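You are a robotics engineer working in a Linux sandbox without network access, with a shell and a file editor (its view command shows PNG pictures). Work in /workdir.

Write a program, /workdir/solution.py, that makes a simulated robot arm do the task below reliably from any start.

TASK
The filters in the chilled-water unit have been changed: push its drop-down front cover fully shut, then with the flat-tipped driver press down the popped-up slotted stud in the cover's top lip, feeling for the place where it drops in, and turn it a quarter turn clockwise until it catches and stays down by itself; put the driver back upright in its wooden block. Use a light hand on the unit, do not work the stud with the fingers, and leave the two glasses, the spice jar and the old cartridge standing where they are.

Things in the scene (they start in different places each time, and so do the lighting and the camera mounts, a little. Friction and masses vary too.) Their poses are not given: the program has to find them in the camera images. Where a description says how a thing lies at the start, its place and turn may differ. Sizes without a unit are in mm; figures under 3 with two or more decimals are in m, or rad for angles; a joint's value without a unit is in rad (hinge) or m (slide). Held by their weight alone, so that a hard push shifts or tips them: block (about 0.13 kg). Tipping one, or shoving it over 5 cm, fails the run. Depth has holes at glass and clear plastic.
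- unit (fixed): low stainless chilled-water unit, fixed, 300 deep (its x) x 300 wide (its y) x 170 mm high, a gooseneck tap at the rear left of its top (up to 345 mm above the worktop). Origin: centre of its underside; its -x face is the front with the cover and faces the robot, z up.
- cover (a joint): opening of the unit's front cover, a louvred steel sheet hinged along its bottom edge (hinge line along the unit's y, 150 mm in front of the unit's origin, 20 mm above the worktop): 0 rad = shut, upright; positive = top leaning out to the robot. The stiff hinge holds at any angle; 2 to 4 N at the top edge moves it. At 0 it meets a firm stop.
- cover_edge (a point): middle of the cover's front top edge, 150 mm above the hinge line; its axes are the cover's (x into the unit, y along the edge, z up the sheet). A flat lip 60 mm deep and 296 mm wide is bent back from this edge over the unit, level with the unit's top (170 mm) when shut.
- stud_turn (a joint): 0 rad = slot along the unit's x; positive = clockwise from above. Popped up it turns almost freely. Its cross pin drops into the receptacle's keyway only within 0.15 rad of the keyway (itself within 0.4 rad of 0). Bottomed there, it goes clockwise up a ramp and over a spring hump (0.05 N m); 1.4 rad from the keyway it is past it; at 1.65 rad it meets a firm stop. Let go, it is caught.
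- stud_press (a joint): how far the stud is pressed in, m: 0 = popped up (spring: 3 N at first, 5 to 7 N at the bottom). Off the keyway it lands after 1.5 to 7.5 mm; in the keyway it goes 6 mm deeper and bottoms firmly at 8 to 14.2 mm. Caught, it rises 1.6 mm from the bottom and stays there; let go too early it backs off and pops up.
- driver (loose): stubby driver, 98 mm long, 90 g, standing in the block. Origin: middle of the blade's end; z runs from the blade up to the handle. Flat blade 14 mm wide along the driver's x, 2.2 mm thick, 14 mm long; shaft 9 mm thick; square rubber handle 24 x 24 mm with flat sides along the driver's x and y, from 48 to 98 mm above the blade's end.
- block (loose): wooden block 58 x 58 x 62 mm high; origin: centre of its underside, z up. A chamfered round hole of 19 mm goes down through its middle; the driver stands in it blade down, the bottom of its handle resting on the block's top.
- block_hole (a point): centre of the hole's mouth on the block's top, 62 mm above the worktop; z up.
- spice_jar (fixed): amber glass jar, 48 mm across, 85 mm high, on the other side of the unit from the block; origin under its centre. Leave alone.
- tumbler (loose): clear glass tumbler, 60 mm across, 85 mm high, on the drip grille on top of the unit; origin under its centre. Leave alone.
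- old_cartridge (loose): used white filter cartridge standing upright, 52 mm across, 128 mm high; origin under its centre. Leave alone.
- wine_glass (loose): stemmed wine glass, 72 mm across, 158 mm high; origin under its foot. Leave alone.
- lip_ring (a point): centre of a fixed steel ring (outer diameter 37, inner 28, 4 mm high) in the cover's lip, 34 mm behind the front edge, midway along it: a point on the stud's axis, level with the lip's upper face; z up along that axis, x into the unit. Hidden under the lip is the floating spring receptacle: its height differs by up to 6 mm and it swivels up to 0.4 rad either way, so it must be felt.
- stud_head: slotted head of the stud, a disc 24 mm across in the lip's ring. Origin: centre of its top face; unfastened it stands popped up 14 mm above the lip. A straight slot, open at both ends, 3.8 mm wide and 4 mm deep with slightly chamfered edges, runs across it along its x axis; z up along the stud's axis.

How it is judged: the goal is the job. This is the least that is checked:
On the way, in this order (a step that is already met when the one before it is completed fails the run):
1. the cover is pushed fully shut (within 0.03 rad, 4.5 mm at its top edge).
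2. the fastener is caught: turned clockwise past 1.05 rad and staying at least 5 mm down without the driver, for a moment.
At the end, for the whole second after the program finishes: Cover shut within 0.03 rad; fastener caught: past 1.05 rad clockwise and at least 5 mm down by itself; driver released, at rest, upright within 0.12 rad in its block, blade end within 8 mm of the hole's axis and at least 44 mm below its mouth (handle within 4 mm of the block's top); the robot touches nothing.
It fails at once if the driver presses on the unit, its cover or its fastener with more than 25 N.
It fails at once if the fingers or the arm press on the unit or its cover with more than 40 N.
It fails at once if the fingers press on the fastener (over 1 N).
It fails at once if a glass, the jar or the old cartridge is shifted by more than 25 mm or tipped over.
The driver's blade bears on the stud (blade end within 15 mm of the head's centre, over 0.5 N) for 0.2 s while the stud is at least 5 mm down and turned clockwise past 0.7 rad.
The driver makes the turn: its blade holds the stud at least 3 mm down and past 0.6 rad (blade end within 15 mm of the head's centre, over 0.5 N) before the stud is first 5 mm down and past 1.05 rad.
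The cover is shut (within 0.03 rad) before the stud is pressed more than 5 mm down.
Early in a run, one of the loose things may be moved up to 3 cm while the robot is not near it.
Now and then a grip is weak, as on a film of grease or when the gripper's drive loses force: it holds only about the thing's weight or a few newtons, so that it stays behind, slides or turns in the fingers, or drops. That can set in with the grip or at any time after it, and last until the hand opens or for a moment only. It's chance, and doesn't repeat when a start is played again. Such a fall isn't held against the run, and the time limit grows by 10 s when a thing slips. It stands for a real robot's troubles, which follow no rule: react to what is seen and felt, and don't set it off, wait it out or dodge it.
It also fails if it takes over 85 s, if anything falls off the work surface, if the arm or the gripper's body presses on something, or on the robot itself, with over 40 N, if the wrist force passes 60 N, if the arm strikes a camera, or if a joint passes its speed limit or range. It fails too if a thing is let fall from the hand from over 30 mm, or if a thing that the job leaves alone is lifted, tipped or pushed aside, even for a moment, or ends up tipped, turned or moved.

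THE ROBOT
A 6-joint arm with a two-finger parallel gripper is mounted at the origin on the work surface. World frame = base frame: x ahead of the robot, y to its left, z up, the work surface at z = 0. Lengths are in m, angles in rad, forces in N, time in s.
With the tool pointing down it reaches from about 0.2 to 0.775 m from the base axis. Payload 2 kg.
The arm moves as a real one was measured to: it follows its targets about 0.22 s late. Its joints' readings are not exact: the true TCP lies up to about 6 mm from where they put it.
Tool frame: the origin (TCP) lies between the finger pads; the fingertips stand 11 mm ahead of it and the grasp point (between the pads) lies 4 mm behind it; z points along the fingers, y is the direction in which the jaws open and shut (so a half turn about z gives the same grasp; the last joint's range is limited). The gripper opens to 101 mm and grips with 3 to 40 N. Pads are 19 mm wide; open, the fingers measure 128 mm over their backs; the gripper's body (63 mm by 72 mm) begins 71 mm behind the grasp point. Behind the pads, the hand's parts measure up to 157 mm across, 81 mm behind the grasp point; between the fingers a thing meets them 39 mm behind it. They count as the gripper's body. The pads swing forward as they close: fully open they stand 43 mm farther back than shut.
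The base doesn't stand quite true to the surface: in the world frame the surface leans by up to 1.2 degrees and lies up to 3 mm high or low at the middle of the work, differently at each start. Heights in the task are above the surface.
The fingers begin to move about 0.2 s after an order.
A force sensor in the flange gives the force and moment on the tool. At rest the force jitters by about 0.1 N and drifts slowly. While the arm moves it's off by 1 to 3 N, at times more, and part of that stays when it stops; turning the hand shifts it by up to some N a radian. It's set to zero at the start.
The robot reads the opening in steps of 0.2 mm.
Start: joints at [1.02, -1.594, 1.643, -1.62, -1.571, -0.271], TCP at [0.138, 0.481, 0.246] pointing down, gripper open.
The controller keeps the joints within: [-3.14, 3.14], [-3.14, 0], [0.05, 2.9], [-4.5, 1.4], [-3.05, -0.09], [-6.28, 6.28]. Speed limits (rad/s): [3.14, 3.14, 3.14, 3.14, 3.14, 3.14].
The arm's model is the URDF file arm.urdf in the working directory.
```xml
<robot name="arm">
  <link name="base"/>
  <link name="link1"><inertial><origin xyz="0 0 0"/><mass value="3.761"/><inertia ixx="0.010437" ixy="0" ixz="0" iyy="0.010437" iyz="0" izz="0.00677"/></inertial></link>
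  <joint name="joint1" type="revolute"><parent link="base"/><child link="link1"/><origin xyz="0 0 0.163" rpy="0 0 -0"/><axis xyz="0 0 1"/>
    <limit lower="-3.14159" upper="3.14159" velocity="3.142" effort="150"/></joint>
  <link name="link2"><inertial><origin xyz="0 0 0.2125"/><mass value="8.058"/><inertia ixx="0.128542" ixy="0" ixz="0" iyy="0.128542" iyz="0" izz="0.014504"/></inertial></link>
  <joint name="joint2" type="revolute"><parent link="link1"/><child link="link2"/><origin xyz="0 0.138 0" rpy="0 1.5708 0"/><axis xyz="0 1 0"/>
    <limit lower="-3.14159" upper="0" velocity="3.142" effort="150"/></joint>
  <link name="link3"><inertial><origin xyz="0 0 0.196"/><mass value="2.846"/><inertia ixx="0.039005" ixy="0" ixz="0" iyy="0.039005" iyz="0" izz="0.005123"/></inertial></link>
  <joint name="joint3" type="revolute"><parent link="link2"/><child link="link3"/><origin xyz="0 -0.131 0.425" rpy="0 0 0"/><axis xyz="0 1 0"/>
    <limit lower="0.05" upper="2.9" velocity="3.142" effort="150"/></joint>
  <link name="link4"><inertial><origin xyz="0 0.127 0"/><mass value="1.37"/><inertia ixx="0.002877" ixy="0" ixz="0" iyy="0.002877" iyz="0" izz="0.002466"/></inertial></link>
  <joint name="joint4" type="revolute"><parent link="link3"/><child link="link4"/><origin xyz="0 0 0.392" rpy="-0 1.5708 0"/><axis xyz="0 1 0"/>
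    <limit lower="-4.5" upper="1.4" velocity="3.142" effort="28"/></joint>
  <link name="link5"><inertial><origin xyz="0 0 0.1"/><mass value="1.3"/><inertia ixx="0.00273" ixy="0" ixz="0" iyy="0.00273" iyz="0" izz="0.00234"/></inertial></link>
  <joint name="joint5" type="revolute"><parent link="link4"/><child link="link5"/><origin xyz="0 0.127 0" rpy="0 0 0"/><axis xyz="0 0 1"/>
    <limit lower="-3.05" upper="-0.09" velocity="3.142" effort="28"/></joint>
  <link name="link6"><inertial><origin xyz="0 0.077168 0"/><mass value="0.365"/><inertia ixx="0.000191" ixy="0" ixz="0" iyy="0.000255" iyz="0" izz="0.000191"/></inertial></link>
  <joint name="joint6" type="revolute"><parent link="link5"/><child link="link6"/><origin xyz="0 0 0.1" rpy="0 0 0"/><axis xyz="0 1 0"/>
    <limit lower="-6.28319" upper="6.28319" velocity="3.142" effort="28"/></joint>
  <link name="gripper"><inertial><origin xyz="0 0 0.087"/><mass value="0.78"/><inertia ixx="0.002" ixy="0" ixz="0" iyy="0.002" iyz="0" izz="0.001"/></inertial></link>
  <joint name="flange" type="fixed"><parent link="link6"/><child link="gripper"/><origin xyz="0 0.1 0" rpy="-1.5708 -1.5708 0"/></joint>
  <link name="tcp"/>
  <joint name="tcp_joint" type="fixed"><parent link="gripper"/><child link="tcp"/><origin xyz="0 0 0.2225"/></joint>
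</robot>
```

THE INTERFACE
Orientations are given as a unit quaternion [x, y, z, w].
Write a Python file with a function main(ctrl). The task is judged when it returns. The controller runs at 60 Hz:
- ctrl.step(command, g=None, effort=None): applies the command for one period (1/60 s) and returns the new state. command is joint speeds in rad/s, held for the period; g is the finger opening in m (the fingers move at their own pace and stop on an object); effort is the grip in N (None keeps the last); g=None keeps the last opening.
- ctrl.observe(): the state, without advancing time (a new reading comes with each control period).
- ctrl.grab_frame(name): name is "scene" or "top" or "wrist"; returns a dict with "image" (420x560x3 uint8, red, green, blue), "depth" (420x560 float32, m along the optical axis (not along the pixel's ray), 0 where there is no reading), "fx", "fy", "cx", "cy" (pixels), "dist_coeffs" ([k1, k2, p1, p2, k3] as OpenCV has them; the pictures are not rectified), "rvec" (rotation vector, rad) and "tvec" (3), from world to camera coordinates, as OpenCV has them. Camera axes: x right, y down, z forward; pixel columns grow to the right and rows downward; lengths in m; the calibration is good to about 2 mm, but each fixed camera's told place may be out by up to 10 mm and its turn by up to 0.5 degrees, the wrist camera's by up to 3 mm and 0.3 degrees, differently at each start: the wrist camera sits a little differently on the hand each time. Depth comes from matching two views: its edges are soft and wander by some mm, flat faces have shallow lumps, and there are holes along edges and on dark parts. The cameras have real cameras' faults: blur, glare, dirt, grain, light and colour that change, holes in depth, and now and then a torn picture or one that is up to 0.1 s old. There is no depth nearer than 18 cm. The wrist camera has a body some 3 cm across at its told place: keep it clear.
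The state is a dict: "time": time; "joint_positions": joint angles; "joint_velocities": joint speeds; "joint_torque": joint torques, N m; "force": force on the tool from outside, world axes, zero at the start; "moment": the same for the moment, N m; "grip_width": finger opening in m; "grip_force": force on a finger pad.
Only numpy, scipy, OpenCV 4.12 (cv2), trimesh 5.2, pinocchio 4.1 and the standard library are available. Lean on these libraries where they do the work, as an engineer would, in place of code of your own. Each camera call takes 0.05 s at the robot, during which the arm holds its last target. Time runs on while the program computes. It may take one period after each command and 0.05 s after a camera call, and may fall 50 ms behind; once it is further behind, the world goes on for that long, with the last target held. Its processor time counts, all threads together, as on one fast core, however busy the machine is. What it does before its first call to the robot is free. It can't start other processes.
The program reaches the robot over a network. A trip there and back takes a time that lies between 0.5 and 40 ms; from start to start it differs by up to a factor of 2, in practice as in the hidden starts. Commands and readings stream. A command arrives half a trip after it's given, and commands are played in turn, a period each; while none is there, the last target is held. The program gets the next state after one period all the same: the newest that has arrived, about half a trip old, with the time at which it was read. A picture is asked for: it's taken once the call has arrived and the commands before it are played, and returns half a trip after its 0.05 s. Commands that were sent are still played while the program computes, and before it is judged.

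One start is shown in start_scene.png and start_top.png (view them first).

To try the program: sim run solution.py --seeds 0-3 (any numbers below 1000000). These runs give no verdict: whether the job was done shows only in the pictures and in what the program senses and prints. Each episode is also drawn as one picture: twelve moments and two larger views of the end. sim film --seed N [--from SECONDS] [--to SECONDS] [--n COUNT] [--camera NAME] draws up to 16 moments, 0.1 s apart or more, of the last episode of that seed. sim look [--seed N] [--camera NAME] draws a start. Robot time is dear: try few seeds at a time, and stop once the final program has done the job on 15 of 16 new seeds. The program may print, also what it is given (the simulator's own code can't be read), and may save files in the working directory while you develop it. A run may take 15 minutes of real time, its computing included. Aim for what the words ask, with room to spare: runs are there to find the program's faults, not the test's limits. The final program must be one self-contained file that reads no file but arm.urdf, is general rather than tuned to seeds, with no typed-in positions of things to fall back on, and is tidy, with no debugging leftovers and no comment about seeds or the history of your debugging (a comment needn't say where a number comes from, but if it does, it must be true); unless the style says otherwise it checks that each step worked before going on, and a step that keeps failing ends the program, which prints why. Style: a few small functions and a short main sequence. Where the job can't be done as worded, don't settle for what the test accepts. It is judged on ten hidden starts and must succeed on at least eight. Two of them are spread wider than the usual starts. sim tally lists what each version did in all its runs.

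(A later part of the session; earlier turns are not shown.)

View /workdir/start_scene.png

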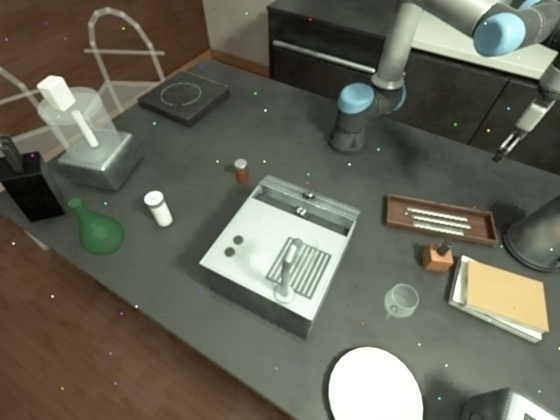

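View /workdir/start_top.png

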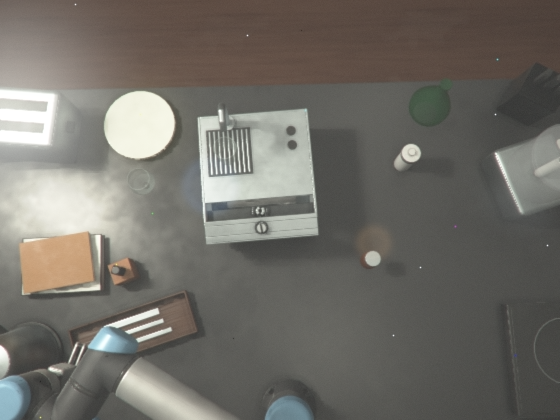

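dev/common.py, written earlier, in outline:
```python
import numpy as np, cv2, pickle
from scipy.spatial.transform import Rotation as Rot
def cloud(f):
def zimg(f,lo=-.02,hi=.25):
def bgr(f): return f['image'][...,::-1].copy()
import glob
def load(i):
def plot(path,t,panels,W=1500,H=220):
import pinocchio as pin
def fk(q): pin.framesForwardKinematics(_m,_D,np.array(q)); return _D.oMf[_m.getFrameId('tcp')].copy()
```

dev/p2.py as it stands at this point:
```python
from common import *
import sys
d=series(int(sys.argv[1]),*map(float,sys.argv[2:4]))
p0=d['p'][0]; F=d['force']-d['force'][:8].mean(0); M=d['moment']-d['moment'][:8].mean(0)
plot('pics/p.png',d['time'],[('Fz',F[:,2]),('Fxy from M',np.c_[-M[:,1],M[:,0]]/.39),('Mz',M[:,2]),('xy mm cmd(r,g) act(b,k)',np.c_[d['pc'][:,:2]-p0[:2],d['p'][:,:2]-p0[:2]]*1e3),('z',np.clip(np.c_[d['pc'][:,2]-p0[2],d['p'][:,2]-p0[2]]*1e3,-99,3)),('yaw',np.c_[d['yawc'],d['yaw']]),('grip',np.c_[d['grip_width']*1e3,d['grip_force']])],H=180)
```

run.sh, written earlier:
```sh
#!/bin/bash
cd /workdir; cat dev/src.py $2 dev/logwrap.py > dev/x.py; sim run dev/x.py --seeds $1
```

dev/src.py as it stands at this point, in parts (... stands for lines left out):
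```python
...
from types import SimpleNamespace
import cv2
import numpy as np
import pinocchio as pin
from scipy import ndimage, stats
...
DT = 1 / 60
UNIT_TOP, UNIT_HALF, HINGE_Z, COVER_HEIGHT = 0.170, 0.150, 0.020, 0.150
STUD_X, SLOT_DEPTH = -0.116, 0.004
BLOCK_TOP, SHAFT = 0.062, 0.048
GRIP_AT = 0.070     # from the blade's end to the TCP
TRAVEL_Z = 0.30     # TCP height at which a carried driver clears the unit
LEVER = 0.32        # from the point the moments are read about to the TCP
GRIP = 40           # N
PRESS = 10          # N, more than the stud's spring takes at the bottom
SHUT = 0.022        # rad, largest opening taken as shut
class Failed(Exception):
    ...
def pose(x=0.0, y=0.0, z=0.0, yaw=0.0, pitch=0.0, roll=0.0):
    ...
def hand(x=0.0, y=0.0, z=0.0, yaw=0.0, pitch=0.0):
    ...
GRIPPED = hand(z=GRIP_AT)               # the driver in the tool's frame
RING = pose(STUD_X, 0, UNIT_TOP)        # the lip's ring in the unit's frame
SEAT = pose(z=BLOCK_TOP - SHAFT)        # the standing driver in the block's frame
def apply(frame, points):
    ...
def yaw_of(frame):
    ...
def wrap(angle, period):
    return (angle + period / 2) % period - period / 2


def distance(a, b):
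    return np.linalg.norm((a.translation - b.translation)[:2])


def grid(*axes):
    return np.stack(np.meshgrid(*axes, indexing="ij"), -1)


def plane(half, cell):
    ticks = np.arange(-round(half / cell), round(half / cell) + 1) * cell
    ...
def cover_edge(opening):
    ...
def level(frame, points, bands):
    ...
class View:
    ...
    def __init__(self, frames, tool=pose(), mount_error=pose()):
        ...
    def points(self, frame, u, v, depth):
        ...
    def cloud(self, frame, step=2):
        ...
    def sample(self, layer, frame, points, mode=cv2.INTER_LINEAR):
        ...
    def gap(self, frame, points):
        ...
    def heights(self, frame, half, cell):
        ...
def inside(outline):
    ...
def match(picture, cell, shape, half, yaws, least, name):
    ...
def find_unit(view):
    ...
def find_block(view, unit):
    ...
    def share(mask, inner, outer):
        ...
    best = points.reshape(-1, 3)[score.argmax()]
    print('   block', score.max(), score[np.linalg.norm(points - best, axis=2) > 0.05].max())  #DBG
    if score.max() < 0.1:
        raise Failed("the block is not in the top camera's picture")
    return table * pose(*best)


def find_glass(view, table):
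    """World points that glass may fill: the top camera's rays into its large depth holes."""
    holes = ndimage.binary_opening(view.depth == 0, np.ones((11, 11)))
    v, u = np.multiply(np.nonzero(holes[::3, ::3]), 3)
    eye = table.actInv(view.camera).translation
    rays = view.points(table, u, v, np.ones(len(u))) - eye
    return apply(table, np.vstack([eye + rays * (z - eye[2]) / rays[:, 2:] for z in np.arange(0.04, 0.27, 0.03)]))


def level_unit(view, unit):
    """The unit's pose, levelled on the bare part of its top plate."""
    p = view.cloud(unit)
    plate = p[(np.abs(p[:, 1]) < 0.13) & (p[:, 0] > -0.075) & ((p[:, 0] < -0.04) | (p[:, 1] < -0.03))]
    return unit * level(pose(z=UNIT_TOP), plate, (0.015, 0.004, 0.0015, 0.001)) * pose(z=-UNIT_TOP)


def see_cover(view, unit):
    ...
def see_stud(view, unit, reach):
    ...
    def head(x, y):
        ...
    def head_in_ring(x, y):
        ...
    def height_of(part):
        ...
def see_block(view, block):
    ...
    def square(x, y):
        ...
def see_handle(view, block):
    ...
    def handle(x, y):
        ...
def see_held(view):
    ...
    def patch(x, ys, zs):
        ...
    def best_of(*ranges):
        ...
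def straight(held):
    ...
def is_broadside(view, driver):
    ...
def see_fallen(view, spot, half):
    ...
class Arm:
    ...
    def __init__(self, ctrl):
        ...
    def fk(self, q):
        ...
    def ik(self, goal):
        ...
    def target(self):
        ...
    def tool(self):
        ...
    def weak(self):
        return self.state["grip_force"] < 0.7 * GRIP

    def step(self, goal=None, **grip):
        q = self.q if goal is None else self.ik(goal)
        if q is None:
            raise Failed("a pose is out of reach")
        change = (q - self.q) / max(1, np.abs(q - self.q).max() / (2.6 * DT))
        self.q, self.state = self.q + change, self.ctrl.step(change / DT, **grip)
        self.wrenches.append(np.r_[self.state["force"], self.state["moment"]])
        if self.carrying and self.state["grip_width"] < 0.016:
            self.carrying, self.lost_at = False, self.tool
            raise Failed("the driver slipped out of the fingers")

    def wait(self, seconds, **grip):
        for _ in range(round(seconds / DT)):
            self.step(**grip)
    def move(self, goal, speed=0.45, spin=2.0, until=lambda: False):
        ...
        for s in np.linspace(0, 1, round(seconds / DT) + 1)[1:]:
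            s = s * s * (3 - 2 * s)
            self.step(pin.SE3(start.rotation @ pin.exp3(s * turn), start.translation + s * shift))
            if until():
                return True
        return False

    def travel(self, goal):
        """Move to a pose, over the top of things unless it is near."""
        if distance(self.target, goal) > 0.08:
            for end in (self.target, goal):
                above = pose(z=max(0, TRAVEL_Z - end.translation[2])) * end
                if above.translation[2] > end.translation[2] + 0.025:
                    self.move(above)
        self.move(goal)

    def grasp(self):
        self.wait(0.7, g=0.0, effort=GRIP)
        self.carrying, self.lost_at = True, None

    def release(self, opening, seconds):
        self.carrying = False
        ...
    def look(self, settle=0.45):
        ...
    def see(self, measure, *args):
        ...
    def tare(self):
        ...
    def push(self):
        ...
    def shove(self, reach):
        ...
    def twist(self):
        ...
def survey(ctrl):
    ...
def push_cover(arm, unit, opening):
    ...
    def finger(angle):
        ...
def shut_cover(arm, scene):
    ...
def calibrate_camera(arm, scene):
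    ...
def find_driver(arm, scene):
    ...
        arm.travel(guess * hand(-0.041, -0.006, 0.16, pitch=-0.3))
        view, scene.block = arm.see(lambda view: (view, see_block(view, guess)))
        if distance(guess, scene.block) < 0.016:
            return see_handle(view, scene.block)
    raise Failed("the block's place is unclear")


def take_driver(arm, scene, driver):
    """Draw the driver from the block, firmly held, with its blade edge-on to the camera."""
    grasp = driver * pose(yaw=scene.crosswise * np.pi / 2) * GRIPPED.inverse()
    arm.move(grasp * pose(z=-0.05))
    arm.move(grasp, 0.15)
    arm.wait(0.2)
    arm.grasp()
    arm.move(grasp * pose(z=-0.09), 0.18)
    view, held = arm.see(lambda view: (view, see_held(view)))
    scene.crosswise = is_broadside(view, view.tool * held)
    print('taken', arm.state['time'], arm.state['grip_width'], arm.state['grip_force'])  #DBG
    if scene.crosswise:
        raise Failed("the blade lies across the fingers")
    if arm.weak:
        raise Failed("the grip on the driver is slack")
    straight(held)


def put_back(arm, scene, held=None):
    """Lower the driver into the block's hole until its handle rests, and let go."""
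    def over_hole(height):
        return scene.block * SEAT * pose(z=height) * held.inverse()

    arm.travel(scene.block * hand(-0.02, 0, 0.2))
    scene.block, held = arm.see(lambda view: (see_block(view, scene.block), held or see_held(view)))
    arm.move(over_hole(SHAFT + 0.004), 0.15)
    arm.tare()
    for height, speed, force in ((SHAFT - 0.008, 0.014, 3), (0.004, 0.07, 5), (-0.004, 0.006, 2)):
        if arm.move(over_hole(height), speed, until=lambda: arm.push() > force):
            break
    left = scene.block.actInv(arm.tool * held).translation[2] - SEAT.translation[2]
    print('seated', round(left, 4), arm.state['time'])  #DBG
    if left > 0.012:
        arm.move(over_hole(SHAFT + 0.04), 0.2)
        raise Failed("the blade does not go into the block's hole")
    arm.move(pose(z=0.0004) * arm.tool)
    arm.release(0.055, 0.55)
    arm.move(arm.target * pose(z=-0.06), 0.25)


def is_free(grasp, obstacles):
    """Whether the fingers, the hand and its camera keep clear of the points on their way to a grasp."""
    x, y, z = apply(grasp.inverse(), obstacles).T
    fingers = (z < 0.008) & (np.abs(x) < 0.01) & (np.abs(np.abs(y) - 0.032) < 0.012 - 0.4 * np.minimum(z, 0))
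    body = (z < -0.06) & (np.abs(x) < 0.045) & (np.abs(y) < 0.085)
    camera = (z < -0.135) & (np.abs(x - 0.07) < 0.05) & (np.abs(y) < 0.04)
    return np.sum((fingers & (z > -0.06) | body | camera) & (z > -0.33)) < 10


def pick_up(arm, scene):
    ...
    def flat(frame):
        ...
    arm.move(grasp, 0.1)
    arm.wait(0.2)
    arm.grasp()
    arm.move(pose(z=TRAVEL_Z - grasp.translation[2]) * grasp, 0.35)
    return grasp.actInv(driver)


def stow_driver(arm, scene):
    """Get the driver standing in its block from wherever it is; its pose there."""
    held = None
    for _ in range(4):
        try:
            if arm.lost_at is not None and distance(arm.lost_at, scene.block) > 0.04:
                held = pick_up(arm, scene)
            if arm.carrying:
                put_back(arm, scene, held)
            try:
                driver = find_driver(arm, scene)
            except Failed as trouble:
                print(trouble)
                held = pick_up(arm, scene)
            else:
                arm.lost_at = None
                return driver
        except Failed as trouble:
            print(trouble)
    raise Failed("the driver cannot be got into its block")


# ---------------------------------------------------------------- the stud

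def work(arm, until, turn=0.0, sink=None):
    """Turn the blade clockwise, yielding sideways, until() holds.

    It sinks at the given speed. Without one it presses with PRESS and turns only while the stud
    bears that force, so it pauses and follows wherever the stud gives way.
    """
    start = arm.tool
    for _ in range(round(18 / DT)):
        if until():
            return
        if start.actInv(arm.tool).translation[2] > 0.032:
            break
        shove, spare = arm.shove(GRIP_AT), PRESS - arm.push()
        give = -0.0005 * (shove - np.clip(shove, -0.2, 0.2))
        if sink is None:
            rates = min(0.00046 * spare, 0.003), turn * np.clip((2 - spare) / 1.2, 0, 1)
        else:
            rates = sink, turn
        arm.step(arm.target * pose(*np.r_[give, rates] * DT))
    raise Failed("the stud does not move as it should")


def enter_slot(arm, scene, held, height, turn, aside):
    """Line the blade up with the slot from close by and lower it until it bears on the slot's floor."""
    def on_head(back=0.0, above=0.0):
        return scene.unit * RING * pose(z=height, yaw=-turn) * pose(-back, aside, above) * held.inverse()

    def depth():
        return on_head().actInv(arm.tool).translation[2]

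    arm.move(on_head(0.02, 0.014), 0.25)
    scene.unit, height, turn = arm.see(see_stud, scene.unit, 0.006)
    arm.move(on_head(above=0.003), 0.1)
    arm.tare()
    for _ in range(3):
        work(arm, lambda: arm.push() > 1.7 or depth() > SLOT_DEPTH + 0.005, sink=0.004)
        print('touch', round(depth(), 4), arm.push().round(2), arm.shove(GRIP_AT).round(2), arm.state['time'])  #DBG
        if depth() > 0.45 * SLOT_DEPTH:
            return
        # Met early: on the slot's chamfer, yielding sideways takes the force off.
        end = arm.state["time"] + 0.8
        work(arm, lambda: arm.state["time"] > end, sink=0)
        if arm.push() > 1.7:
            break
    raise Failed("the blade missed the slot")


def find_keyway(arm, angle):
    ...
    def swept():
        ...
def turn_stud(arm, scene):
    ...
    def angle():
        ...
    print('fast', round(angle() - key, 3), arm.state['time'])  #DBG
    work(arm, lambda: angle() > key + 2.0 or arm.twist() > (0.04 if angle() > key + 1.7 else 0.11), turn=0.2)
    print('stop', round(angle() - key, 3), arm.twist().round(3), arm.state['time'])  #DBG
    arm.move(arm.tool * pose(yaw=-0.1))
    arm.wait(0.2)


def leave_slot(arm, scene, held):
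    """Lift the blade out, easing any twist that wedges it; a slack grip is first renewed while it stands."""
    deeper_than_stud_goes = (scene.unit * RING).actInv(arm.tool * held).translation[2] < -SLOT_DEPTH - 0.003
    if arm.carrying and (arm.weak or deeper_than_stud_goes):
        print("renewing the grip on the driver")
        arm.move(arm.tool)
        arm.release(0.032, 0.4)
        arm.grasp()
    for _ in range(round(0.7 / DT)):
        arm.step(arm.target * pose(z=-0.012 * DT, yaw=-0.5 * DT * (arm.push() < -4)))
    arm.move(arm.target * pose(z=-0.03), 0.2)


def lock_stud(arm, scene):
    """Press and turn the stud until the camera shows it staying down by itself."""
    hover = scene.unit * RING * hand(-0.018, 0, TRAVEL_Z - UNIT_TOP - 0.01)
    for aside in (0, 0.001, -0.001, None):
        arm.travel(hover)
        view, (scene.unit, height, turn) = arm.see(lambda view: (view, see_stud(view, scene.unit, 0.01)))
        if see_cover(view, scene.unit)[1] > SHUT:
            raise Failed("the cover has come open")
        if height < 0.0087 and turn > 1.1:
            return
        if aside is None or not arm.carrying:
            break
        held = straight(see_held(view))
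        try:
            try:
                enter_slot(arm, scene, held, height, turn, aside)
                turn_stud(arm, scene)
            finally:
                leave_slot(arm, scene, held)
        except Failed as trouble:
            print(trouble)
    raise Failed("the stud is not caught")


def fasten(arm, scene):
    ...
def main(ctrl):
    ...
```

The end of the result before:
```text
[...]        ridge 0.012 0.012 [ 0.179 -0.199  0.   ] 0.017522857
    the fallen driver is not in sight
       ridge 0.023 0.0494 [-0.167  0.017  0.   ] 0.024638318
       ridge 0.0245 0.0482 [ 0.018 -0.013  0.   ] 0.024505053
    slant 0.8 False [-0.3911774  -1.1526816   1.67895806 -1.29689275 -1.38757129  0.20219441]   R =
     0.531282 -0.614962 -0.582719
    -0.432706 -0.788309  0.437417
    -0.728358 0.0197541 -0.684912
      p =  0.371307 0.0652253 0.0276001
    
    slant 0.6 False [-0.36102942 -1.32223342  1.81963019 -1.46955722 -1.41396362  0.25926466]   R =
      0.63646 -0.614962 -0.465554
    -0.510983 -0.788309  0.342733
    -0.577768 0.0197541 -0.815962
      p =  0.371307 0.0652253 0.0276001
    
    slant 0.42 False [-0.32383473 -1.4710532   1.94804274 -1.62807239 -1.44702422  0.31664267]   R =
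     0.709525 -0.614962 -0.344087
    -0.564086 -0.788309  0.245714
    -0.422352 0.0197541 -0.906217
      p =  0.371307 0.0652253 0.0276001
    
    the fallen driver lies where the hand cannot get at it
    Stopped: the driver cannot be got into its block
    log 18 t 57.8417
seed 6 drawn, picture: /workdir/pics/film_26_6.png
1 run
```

```bash
cd /workdir; python - <<'E'
import sys; sys.path.insert(0,'dev')
from common import *
for i in (8,16,17):
    d=series(i); g=d['grip_force']; print('run',i)
    for k in np.nonzero(np.abs(np.diff(g))>1.2)[0]:
        if d['time'][k]>12: print('  ',d['time'][k].round(2),g[k].round(1),g[k+1].round(1),'w',d['grip_width'][k+1].round(4),'z',d['p'][k,2].round(4),d['pc'][k,2].round(4))
E
python dev/p2.py 16 36.5 60
```

View /workdir/pics/p.png

```text
run 8
   15.43 0.0 1.4 w 0.0246 z 0.0844 0.0844
   15.45 1.4 28.1 w 0.0233 z 0.0844 0.0844
   15.47 28.1 34.8 w 0.023 z 0.0845 0.0844
   15.68 35.6 30.1 w 0.0232 z 0.0846 0.0844
   15.7 30.1 26.0 w 0.0233 z 0.0846 0.0844
   15.72 26.0 24.1 w 0.0233 z 0.0845 0.0845
   30.06 21.9 40.2 w 0.023 z 0.238 0.2373
   30.08 40.2 37.8 w 0.023 z 0.238 0.2373
   57.38 37.6 0.0 w 0.0243 z 0.0812 0.0814
run 16
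   16.96 0.0 1.3 w 0.0246 z 0.082 0.082
   16.98 1.3 28.2 w 0.0233 z 0.082 0.082
   16.99 28.2 35.1 w 0.023 z 0.0821 0.082
   25.4 35.2 0.0 w 0.0243 z 0.0825 0.0828
   29.98 0.0 1.4 w 0.0267 z 0.0823 0.0822
   30.01 0.6 27.9 w 0.0233 z 0.0823 0.0822
   30.02 27.9 34.9 w 0.023 z 0.0823 0.0822
   44.75 32.8 35.2 w 0.023 z 0.2407 0.2398
   56.73 34.8 0.0 w 0.0243 z 0.2321 0.232
   57.17 0.0 1.5 w 0.027 z 0.232 0.232
   57.18 1.5 20.8 w 0.0256 z 0.232 0.232
   57.2 20.8 33.6 w 0.025 z 0.232 0.232
   68.73 34.0 4.1 w 0.0262 z 0.071 0.0712
   68.75 4.1 0.0 w 0.0279 z 0.071 0.0712
run 17
   16.38 0.8 28.1 w 0.0233 z 0.0842 0.0841
   16.4 28.1 35.3 w 0.023 z 0.0842 0.0841
   16.97 35.4 24.4 w 0.0233 z 0.0912 0.112
   16.98 24.4 15.9 w 0.0235 z 0.0924 0.1143
   17.0 15.9 12.6 w 0.0237 z 0.0937 0.1167
   17.02 12.6 11.1 w 0.0237 z 0.0952 0.1192
   25.49 9.4 0.0 w 0.025 z 0.0795 0.0797
   29.16 0.7 27.9 w 0.0233 z 0.0844 0.0843
   29.18 27.9 34.9 w 0.023 z 0.0845 0.0843
   29.39 35.6 27.9 w 0.0232 z 0.0846 0.0843
   29.41 27.9 24.8 w 0.0233 z 0.0845 0.0843
   29.42 24.8 23.3 w 0.0233 z 0.0845 0.0844
   36.83 21.4 0.0 w 0.0246 z 0.0845 0.0849
   40.52 0.9 27.9 w 0.0233 z 0.0844 0.0843
   40.53 27.9 34.9 w 0.023 z 0.0844 0.0843
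   43.68 35.2 0.0 w 0.0243 z 0.2969 0.295
```

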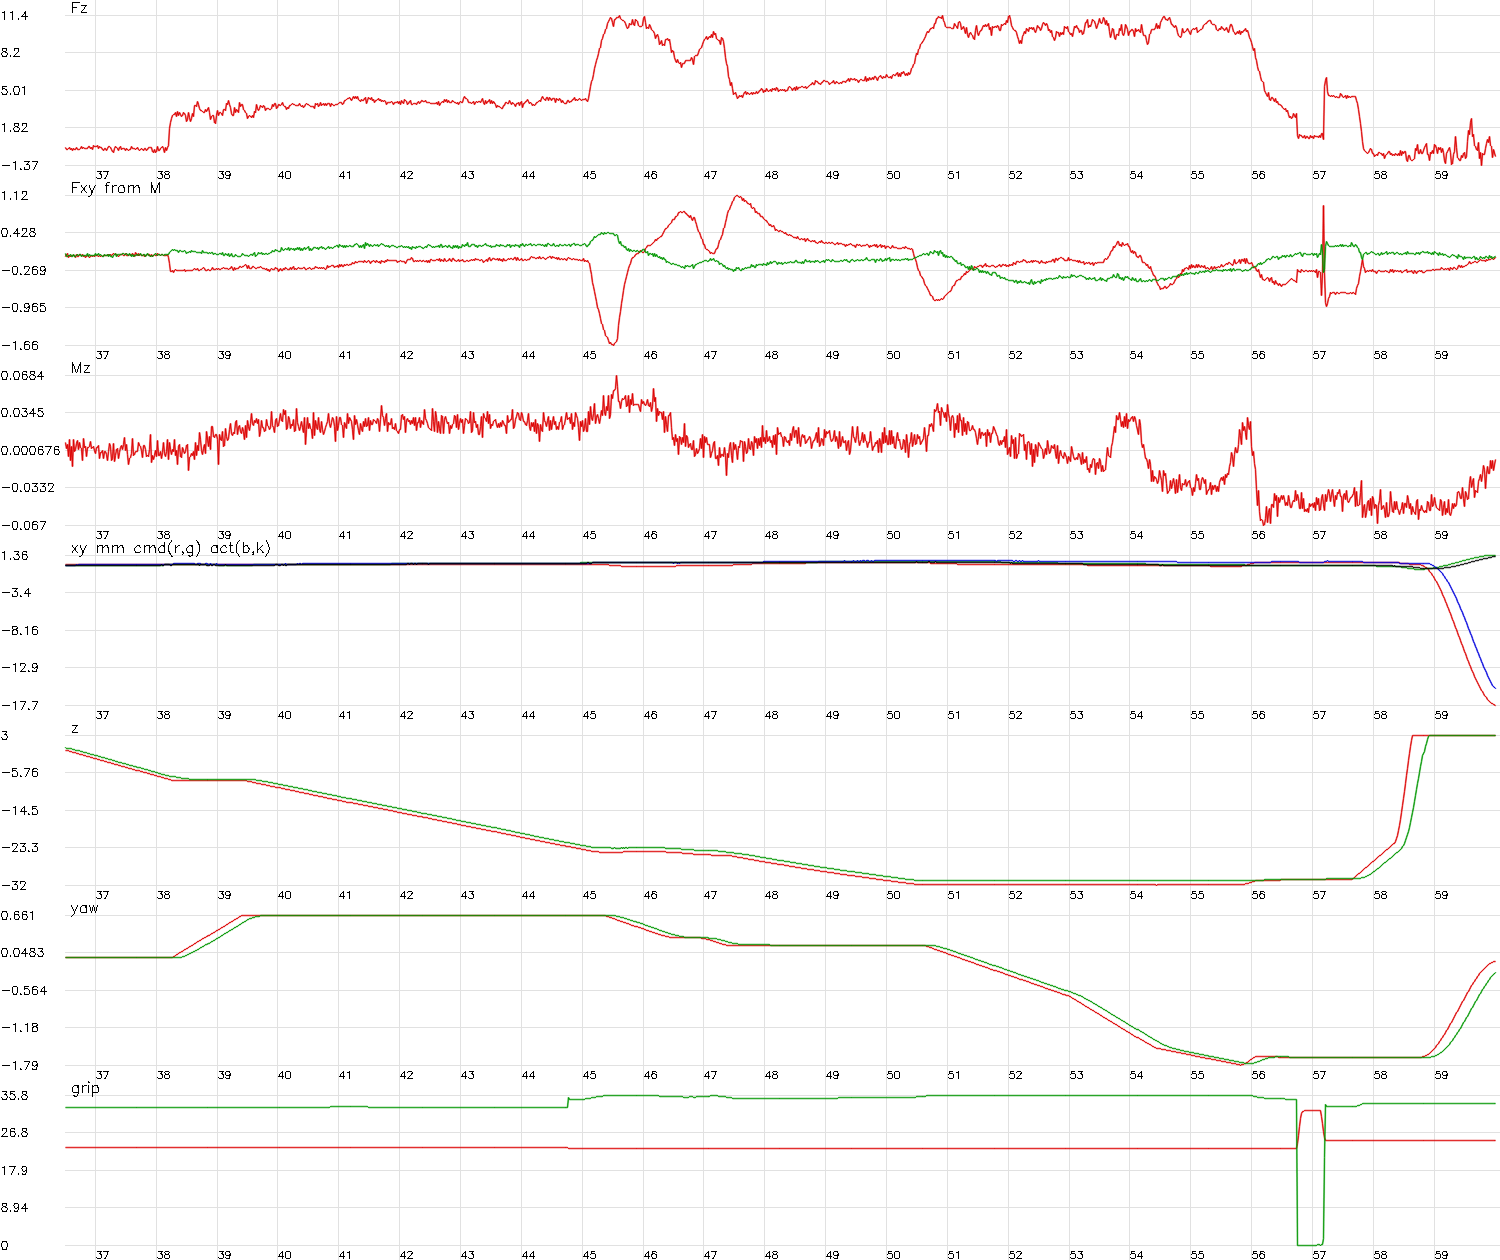

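```bash
cd /workdir; cp dev/src.py dev/src_v1.py; python - <<'E'
s=open('dev/src.py').read()
def R(a,b):
    global s
    assert s.count(a)==1,(s.count(a),a)
    s=s.replace(a,b)
def between(a,b,new):
    global s
    i=s.index(a); j=s.index(b,i); s=s[:i]+new+s[j:]
between("def find_glass","def level_unit",'''def find_hazards(view, table):
    """World points of tall things and, along the top camera's rays into its large depth holes, of glass."""
    holes = ndimage.binary_opening(view.depth == 0, np.ones((11, 11)))
    v, u = np.multiply(np.nonzero(holes[::3, ::3]), 3)
    eye, p = table.actInv(view.camera).translation, view.cloud(table)
    rays = view.points(table, u, v, np.ones(len(u))) - eye
    glass = [eye + rays * (z - eye[2]) / rays[:, 2:] for z in np.arange(0.04, 0.27, 0.03)]
    return apply(table, np.vstack(glass + [p[(np.abs(p[:, 2] - 0.29) < 0.075) & (p[:, 0] > 0)]]))


''')
R("< 0.7 * GRIP","< 0.85 * GRIP")
R('''            self.carrying, self.lost_at = False, self.tool
            raise Failed("the driver slipped out of the fingers")
''','''            self.carrying, self.lost_at = False, self.tool

    def check_grip(self):
        if not self.carrying:
            raise Failed("the driver slipped out of the fingers")
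''')
between("    def travel(self","    def grasp(",'''    def rise(self):
        if self.target.translation[2] < TRAVEL_Z - 0.025:
            self.move(raised(self.target))

    def hop(self, goal):
        """Move to a pose over the top of things."""
        self.rise()
        if goal.translation[2] < TRAVEL_Z - 0.025:
            self.move(raised(goal))
        self.move(goal)

    def travel(self, goal):
        (self.hop if distance(self.target, goal) > 0.08 else self.move)(goal)

''')
R('''def grid(*axes):''','''def raised(frame):
    return pose(z=TRAVEL_Z - frame.translation[2]) * frame


def grid(*axes):''')
between("def take_driver","def put_back",'''def grip_driver(arm, grasp):
    """Close on the driver and lift it a little; if the pads' force sags, set it down and close again."""
    for tries_left in (2, 1, 0):
        arm.move(grasp, 0.15)
        arm.wait(0.2)
        arm.grasp()
        arm.move(pose(z=0.012) * grasp, 0.08)
        arm.tare()
        arm.check_grip()
        if not (arm.weak and tries_left):
            return
        print("the grip on the driver is slack")
        arm.move(grasp, 0.015, until=lambda: arm.push() > 2.5)
        arm.release(0.045, 0.5)


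def take_driver(arm, scene, driver):
    """Draw the driver from the block, held straight, with its blade edge-on to the camera."""
    grasp = driver * pose(yaw=scene.crosswise * np.pi / 2) * GRIPPED.inverse()
    arm.move(grasp * pose(z=-0.05))
    grip_driver(arm, grasp)
    arm.move(grasp * pose(z=-0.09), 0.2)
    view, held = arm.see(lambda view: (view, see_held(view)))
    scene.crosswise = is_broadside(view, view.tool * held)
    print('taken', arm.state['time'], arm.state['grip_width'], arm.state['grip_force'])  #DBG
    if scene.crosswise:
        raise Failed("the blade lies across the fingers")
    straight(held)


''')
R('''    arm.travel(scene.block * hand(-0.02, 0, 0.2))
''','''    arm.travel(scene.block * hand(-0.02, 0, 0.2))
    arm.check_grip()
''')
between("def is_free","def stow_driver",'''def find_fallen(arm, scene):
    """Search around where the driver was lost; its pose, and the points of what stands around it."""
    def below(frame):
        return scene.block * pose(*scene.block.actInv(frame).translation[:2])

    arm.step(g=0.1)
    arm.rise()
    spot, obstacles = below(arm.lost_at or scene.block), [find_hazards(scene.top_view, scene.block)]
    for back in (0.13, 0.0, 0.24):
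        arm.move(spot * hand(-back, 0, 0.38, pitch=-0.3))
        view = arm.look()
        points = view.cloud(pose())
        obstacles.append(points[points[:, 2] < 0.3])
        try:
            middle = see_fallen(view, spot, 0.35) * pose(z=0.05)
        except Failed:
            continue
        height = scene.block.actInv(middle).translation[2]
        arm.move(below(middle) * hand(-0.04, 0, height + 0.19, pitch=-0.3))
        view, driver = arm.see(lambda view: (view, see_fallen(view, below(middle), 0.12)))
        scene.crosswise = is_broadside(view, driver)
        return driver, np.vstack(obstacles)
    raise Failed("the fallen driver is not in sight")


def can_reach(arm, grasp, obstacles):
    """Whether the arm gets to a grasp with its fingers, body and camera clear of the points."""
    x, y, z = apply(grasp.inverse(), obstacles).T
    fingers = (z < 0.008) & (np.abs(x) < 0.01) & (np.abs(np.abs(y) - 0.03) < 0.012 - 0.4 * np.minimum(z, 0))
    body = (z < -0.06) & (np.abs(x) < 0.045) & (np.abs(y) < 0.085)
    camera = (z < -0.135) & (np.abs(x - 0.07) < 0.05) & (np.abs(y) < 0.04)
    blocked = np.sum((fingers & (z > -0.06) | body | camera) & (z > -0.33)) > 10
    cramped = distance(grasp * pose(z=-LEVER - 0.05), pose()) < 0.26
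    return not blocked and not cramped and arm.ik(raised(grasp * pose(z=-0.05))) is not None


def pick_up(arm, scene):
    """Grasp the fallen driver aslant from its handle's end, so that the hand can stand it up.

    Where there is no room for that, it is first laid crosswise in front of the unit.
    Returns its pose in the tool's frame.
    """
    def grip(slant):
        return hand(-0.006, 0, GRIP_AT + 0.003, pitch=slant - np.pi / 2)

    driver, obstacles = find_fallen(arm, scene)
    slant = next((s for s in (0.7, 0.5, 0, -0.4, -0.7) if can_reach(arm, driver * grip(s), obstacles)), None)
    print('slant', slant, driver.translation.round(3), driver.rotation[:, 2].round(2), arm.state['time'])  #DBG
    if slant is None:
        raise Failed("the fallen driver lies where the hand cannot get at it")
    arm.step(g=0.05)
    arm.hop(driver * grip(slant) * pose(z=-0.05))
    grip_driver(arm, driver * grip(slant))
    if slant <= 0:
        side = np.copysign(np.pi / 2, scene.unit.actInv(driver).rotation[1, 2])
        laid = scene.unit * pose(-0.27, 0, 0.012, side) * pose(-GRIP_AT, pitch=np.pi / 2) * grip(slant)
        arm.hop(pose(z=0.005) * laid)
        arm.tare()
        arm.check_grip()
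        arm.move(pose(z=-0.002) * laid, 0.008, until=lambda: arm.push() > 2)
        driver, slant = arm.tool * grip(slant).inverse(), 0.7
        arm.release(0.05, 0.5)
        grip_driver(arm, driver * grip(slant))
    arm.rise()
    return grip(slant).inverse()


''')
between("def stow_driver","# ---------------------------------------------------------------- the stud",'''def stow_driver(arm, scene):
    """Get the driver standing in its block from wherever it is; its pose there."""
    held, missing = None, False
    for _ in range(4):
        try:
            if not arm.carrying and (missing or distance(arm.lost_at or scene.block, scene.block) > 0.04):
                held, missing = pick_up(arm, scene), False
                arm.check_grip()
            if arm.carrying:
                put_back(arm, scene, held)
            missing = True
            driver, arm.lost_at = find_driver(arm, scene), None
            return driver
        except Failed as trouble:
            print(trouble)
    raise Failed("the driver cannot be got into its block")


''')
R('''            return
        if start.actInv''','''            return
        arm.check_grip()
        if start.actInv''')
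between("def leave_slot","    for _ in range(round(0.7",'''def renew_grip(arm, scene, held):
    """If the grip is slack or the driver has slid up in it, take it anew while it stands in the slot."""
    deeper_than_stud_goes = (scene.unit * RING).actInv(arm.tool * held).translation[2] < -SLOT_DEPTH - 0.003
    if arm.carrying and (arm.weak or deeper_than_stud_goes):
        print("renewing the grip on the driver")
        arm.release(0.032, 0.3)
        arm.move(arm.target * pose(z=-0.008))
        arm.grasp()


def leave_slot(arm):
    """Lift the blade out, easing any twist that wedges it."""
''')
R('''            try:
                enter_slot(arm, scene, held, height, turn, aside)
                turn_stud(arm, scene)
            finally:
                leave_slot(arm, scene, held)
        except Failed as trouble:
            print(trouble)
''','''            enter_slot(arm, scene, held, height, turn, aside)
            turn_stud(arm, scene)
            renew_grip(arm, scene, held)
        except Failed as trouble:
            print(trouble)
        leave_slot(arm)
''')
R('''        if aside is None or not arm.carrying:
            break
''','''        if aside is None:
            break
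        arm.check_grip()
''')
open('dev/src.py','w').write(s)
E
(dev/run.sh 9 dev/inj_a.py;  dev/run.sh 6 dev/inj_b.py) | grep -v "match\|opening\|   stud\|gap"
```

```text
seed 9: ran (59.28 s, 0.38 s of it while the program computed)
  peaks (forces smoothed over 0.04 s; joint_speed as a share of its limit): {'wrist_N': 23.2, 'joint_speed': 0.72}
  printed:
       unit [0.235 0.293]
       block 0.6868002 0.094051115
    cover stop 0.02 7.3833
    mount [-0.0002  0.0017] 10.9917
    the grip on the driver is slack
       held 85 [-0.01    0.001   0.0005]
       broadside 0.0
    taken 22.4 0.023023000000000002 35.192890763282776
    INJECT drop 23.6833 [0.45284712 0.35566576 0.29817532]
    the driver slipped out of the fingers
       ridge 0.0257 0.0538 [-0.053 -0.128  0.   ] 0.024259955
       ridge 0.0242 0.0512 [0.02  0.003 0.   ] 0.0244915
       broadside 0.0
    slant -0.4 [0.419 0.013 0.015] [ 1.    0.05 -0.02] 28.2583
    seated 0.0447 45.0667
    the blade does not go into the block's hole
    seated 0.0446 49.1833
    the blade does not go into the block's hole
    seated 0.0446 53.3
    the blade does not go into the block's hole
    seated 0.0446 57.4083
    the blade does not go into the block's hole
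    Stopped: the driver cannot be got into its block
    log 19 t 57.925
seed 9 drawn, picture: /workdir/pics/film_27_9.png
1 run
seed 6: ran (71.28 s, 0.57 s of it while the program computed)
  peaks (forces smoothed over 0.04 s; joint_speed as a share of its limit): {'wrist_N': 36.11, 'joint_speed': 0.76}
  printed:
       unit [0.295 0.233]
       block 0.7395183 0.14233398
    cover stop 0.014 7.6
    mount [-0.0005  0.0006] 11.2
       held 79 [-0.02   0.001  0.001]
       broadside 0.0
    taken 18.625 0.023023000000000002 35.10959208011627
       held 62 [0.     0.0005 0.0005]
    touch 0.0033 2.64 [0.27 0.22] 25.1333
    landed 26.8167
    swept 34.5333 0.502 0.0077 0.075
    fast 1.559 36.5167
    stop 1.991 0.049 38.25
    INJECT drop 39.8667 [0.54517682 0.04628916 0.27046433]
       ridge 0.0228 0.0511 [-0.177  0.022  0.   ] 0.02429295
       ridge 0.0242 0.049 [ 0.02  -0.015  0.   ] 0.024400853
       broadside 0.90625
    slant 0 [0.304 0.111 0.023] [ 0.81 -0.59 -0.01] 44.6667
    seated 0.0431 61.9333
    the blade does not go into the block's hole
    seated 0.009 67.3583
    Done: cover shut, stud caught, driver in its block.
    log 20 t 69.9083
seed 6 drawn, picture: /workdir/pics/film_28_6.png
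1 run
```

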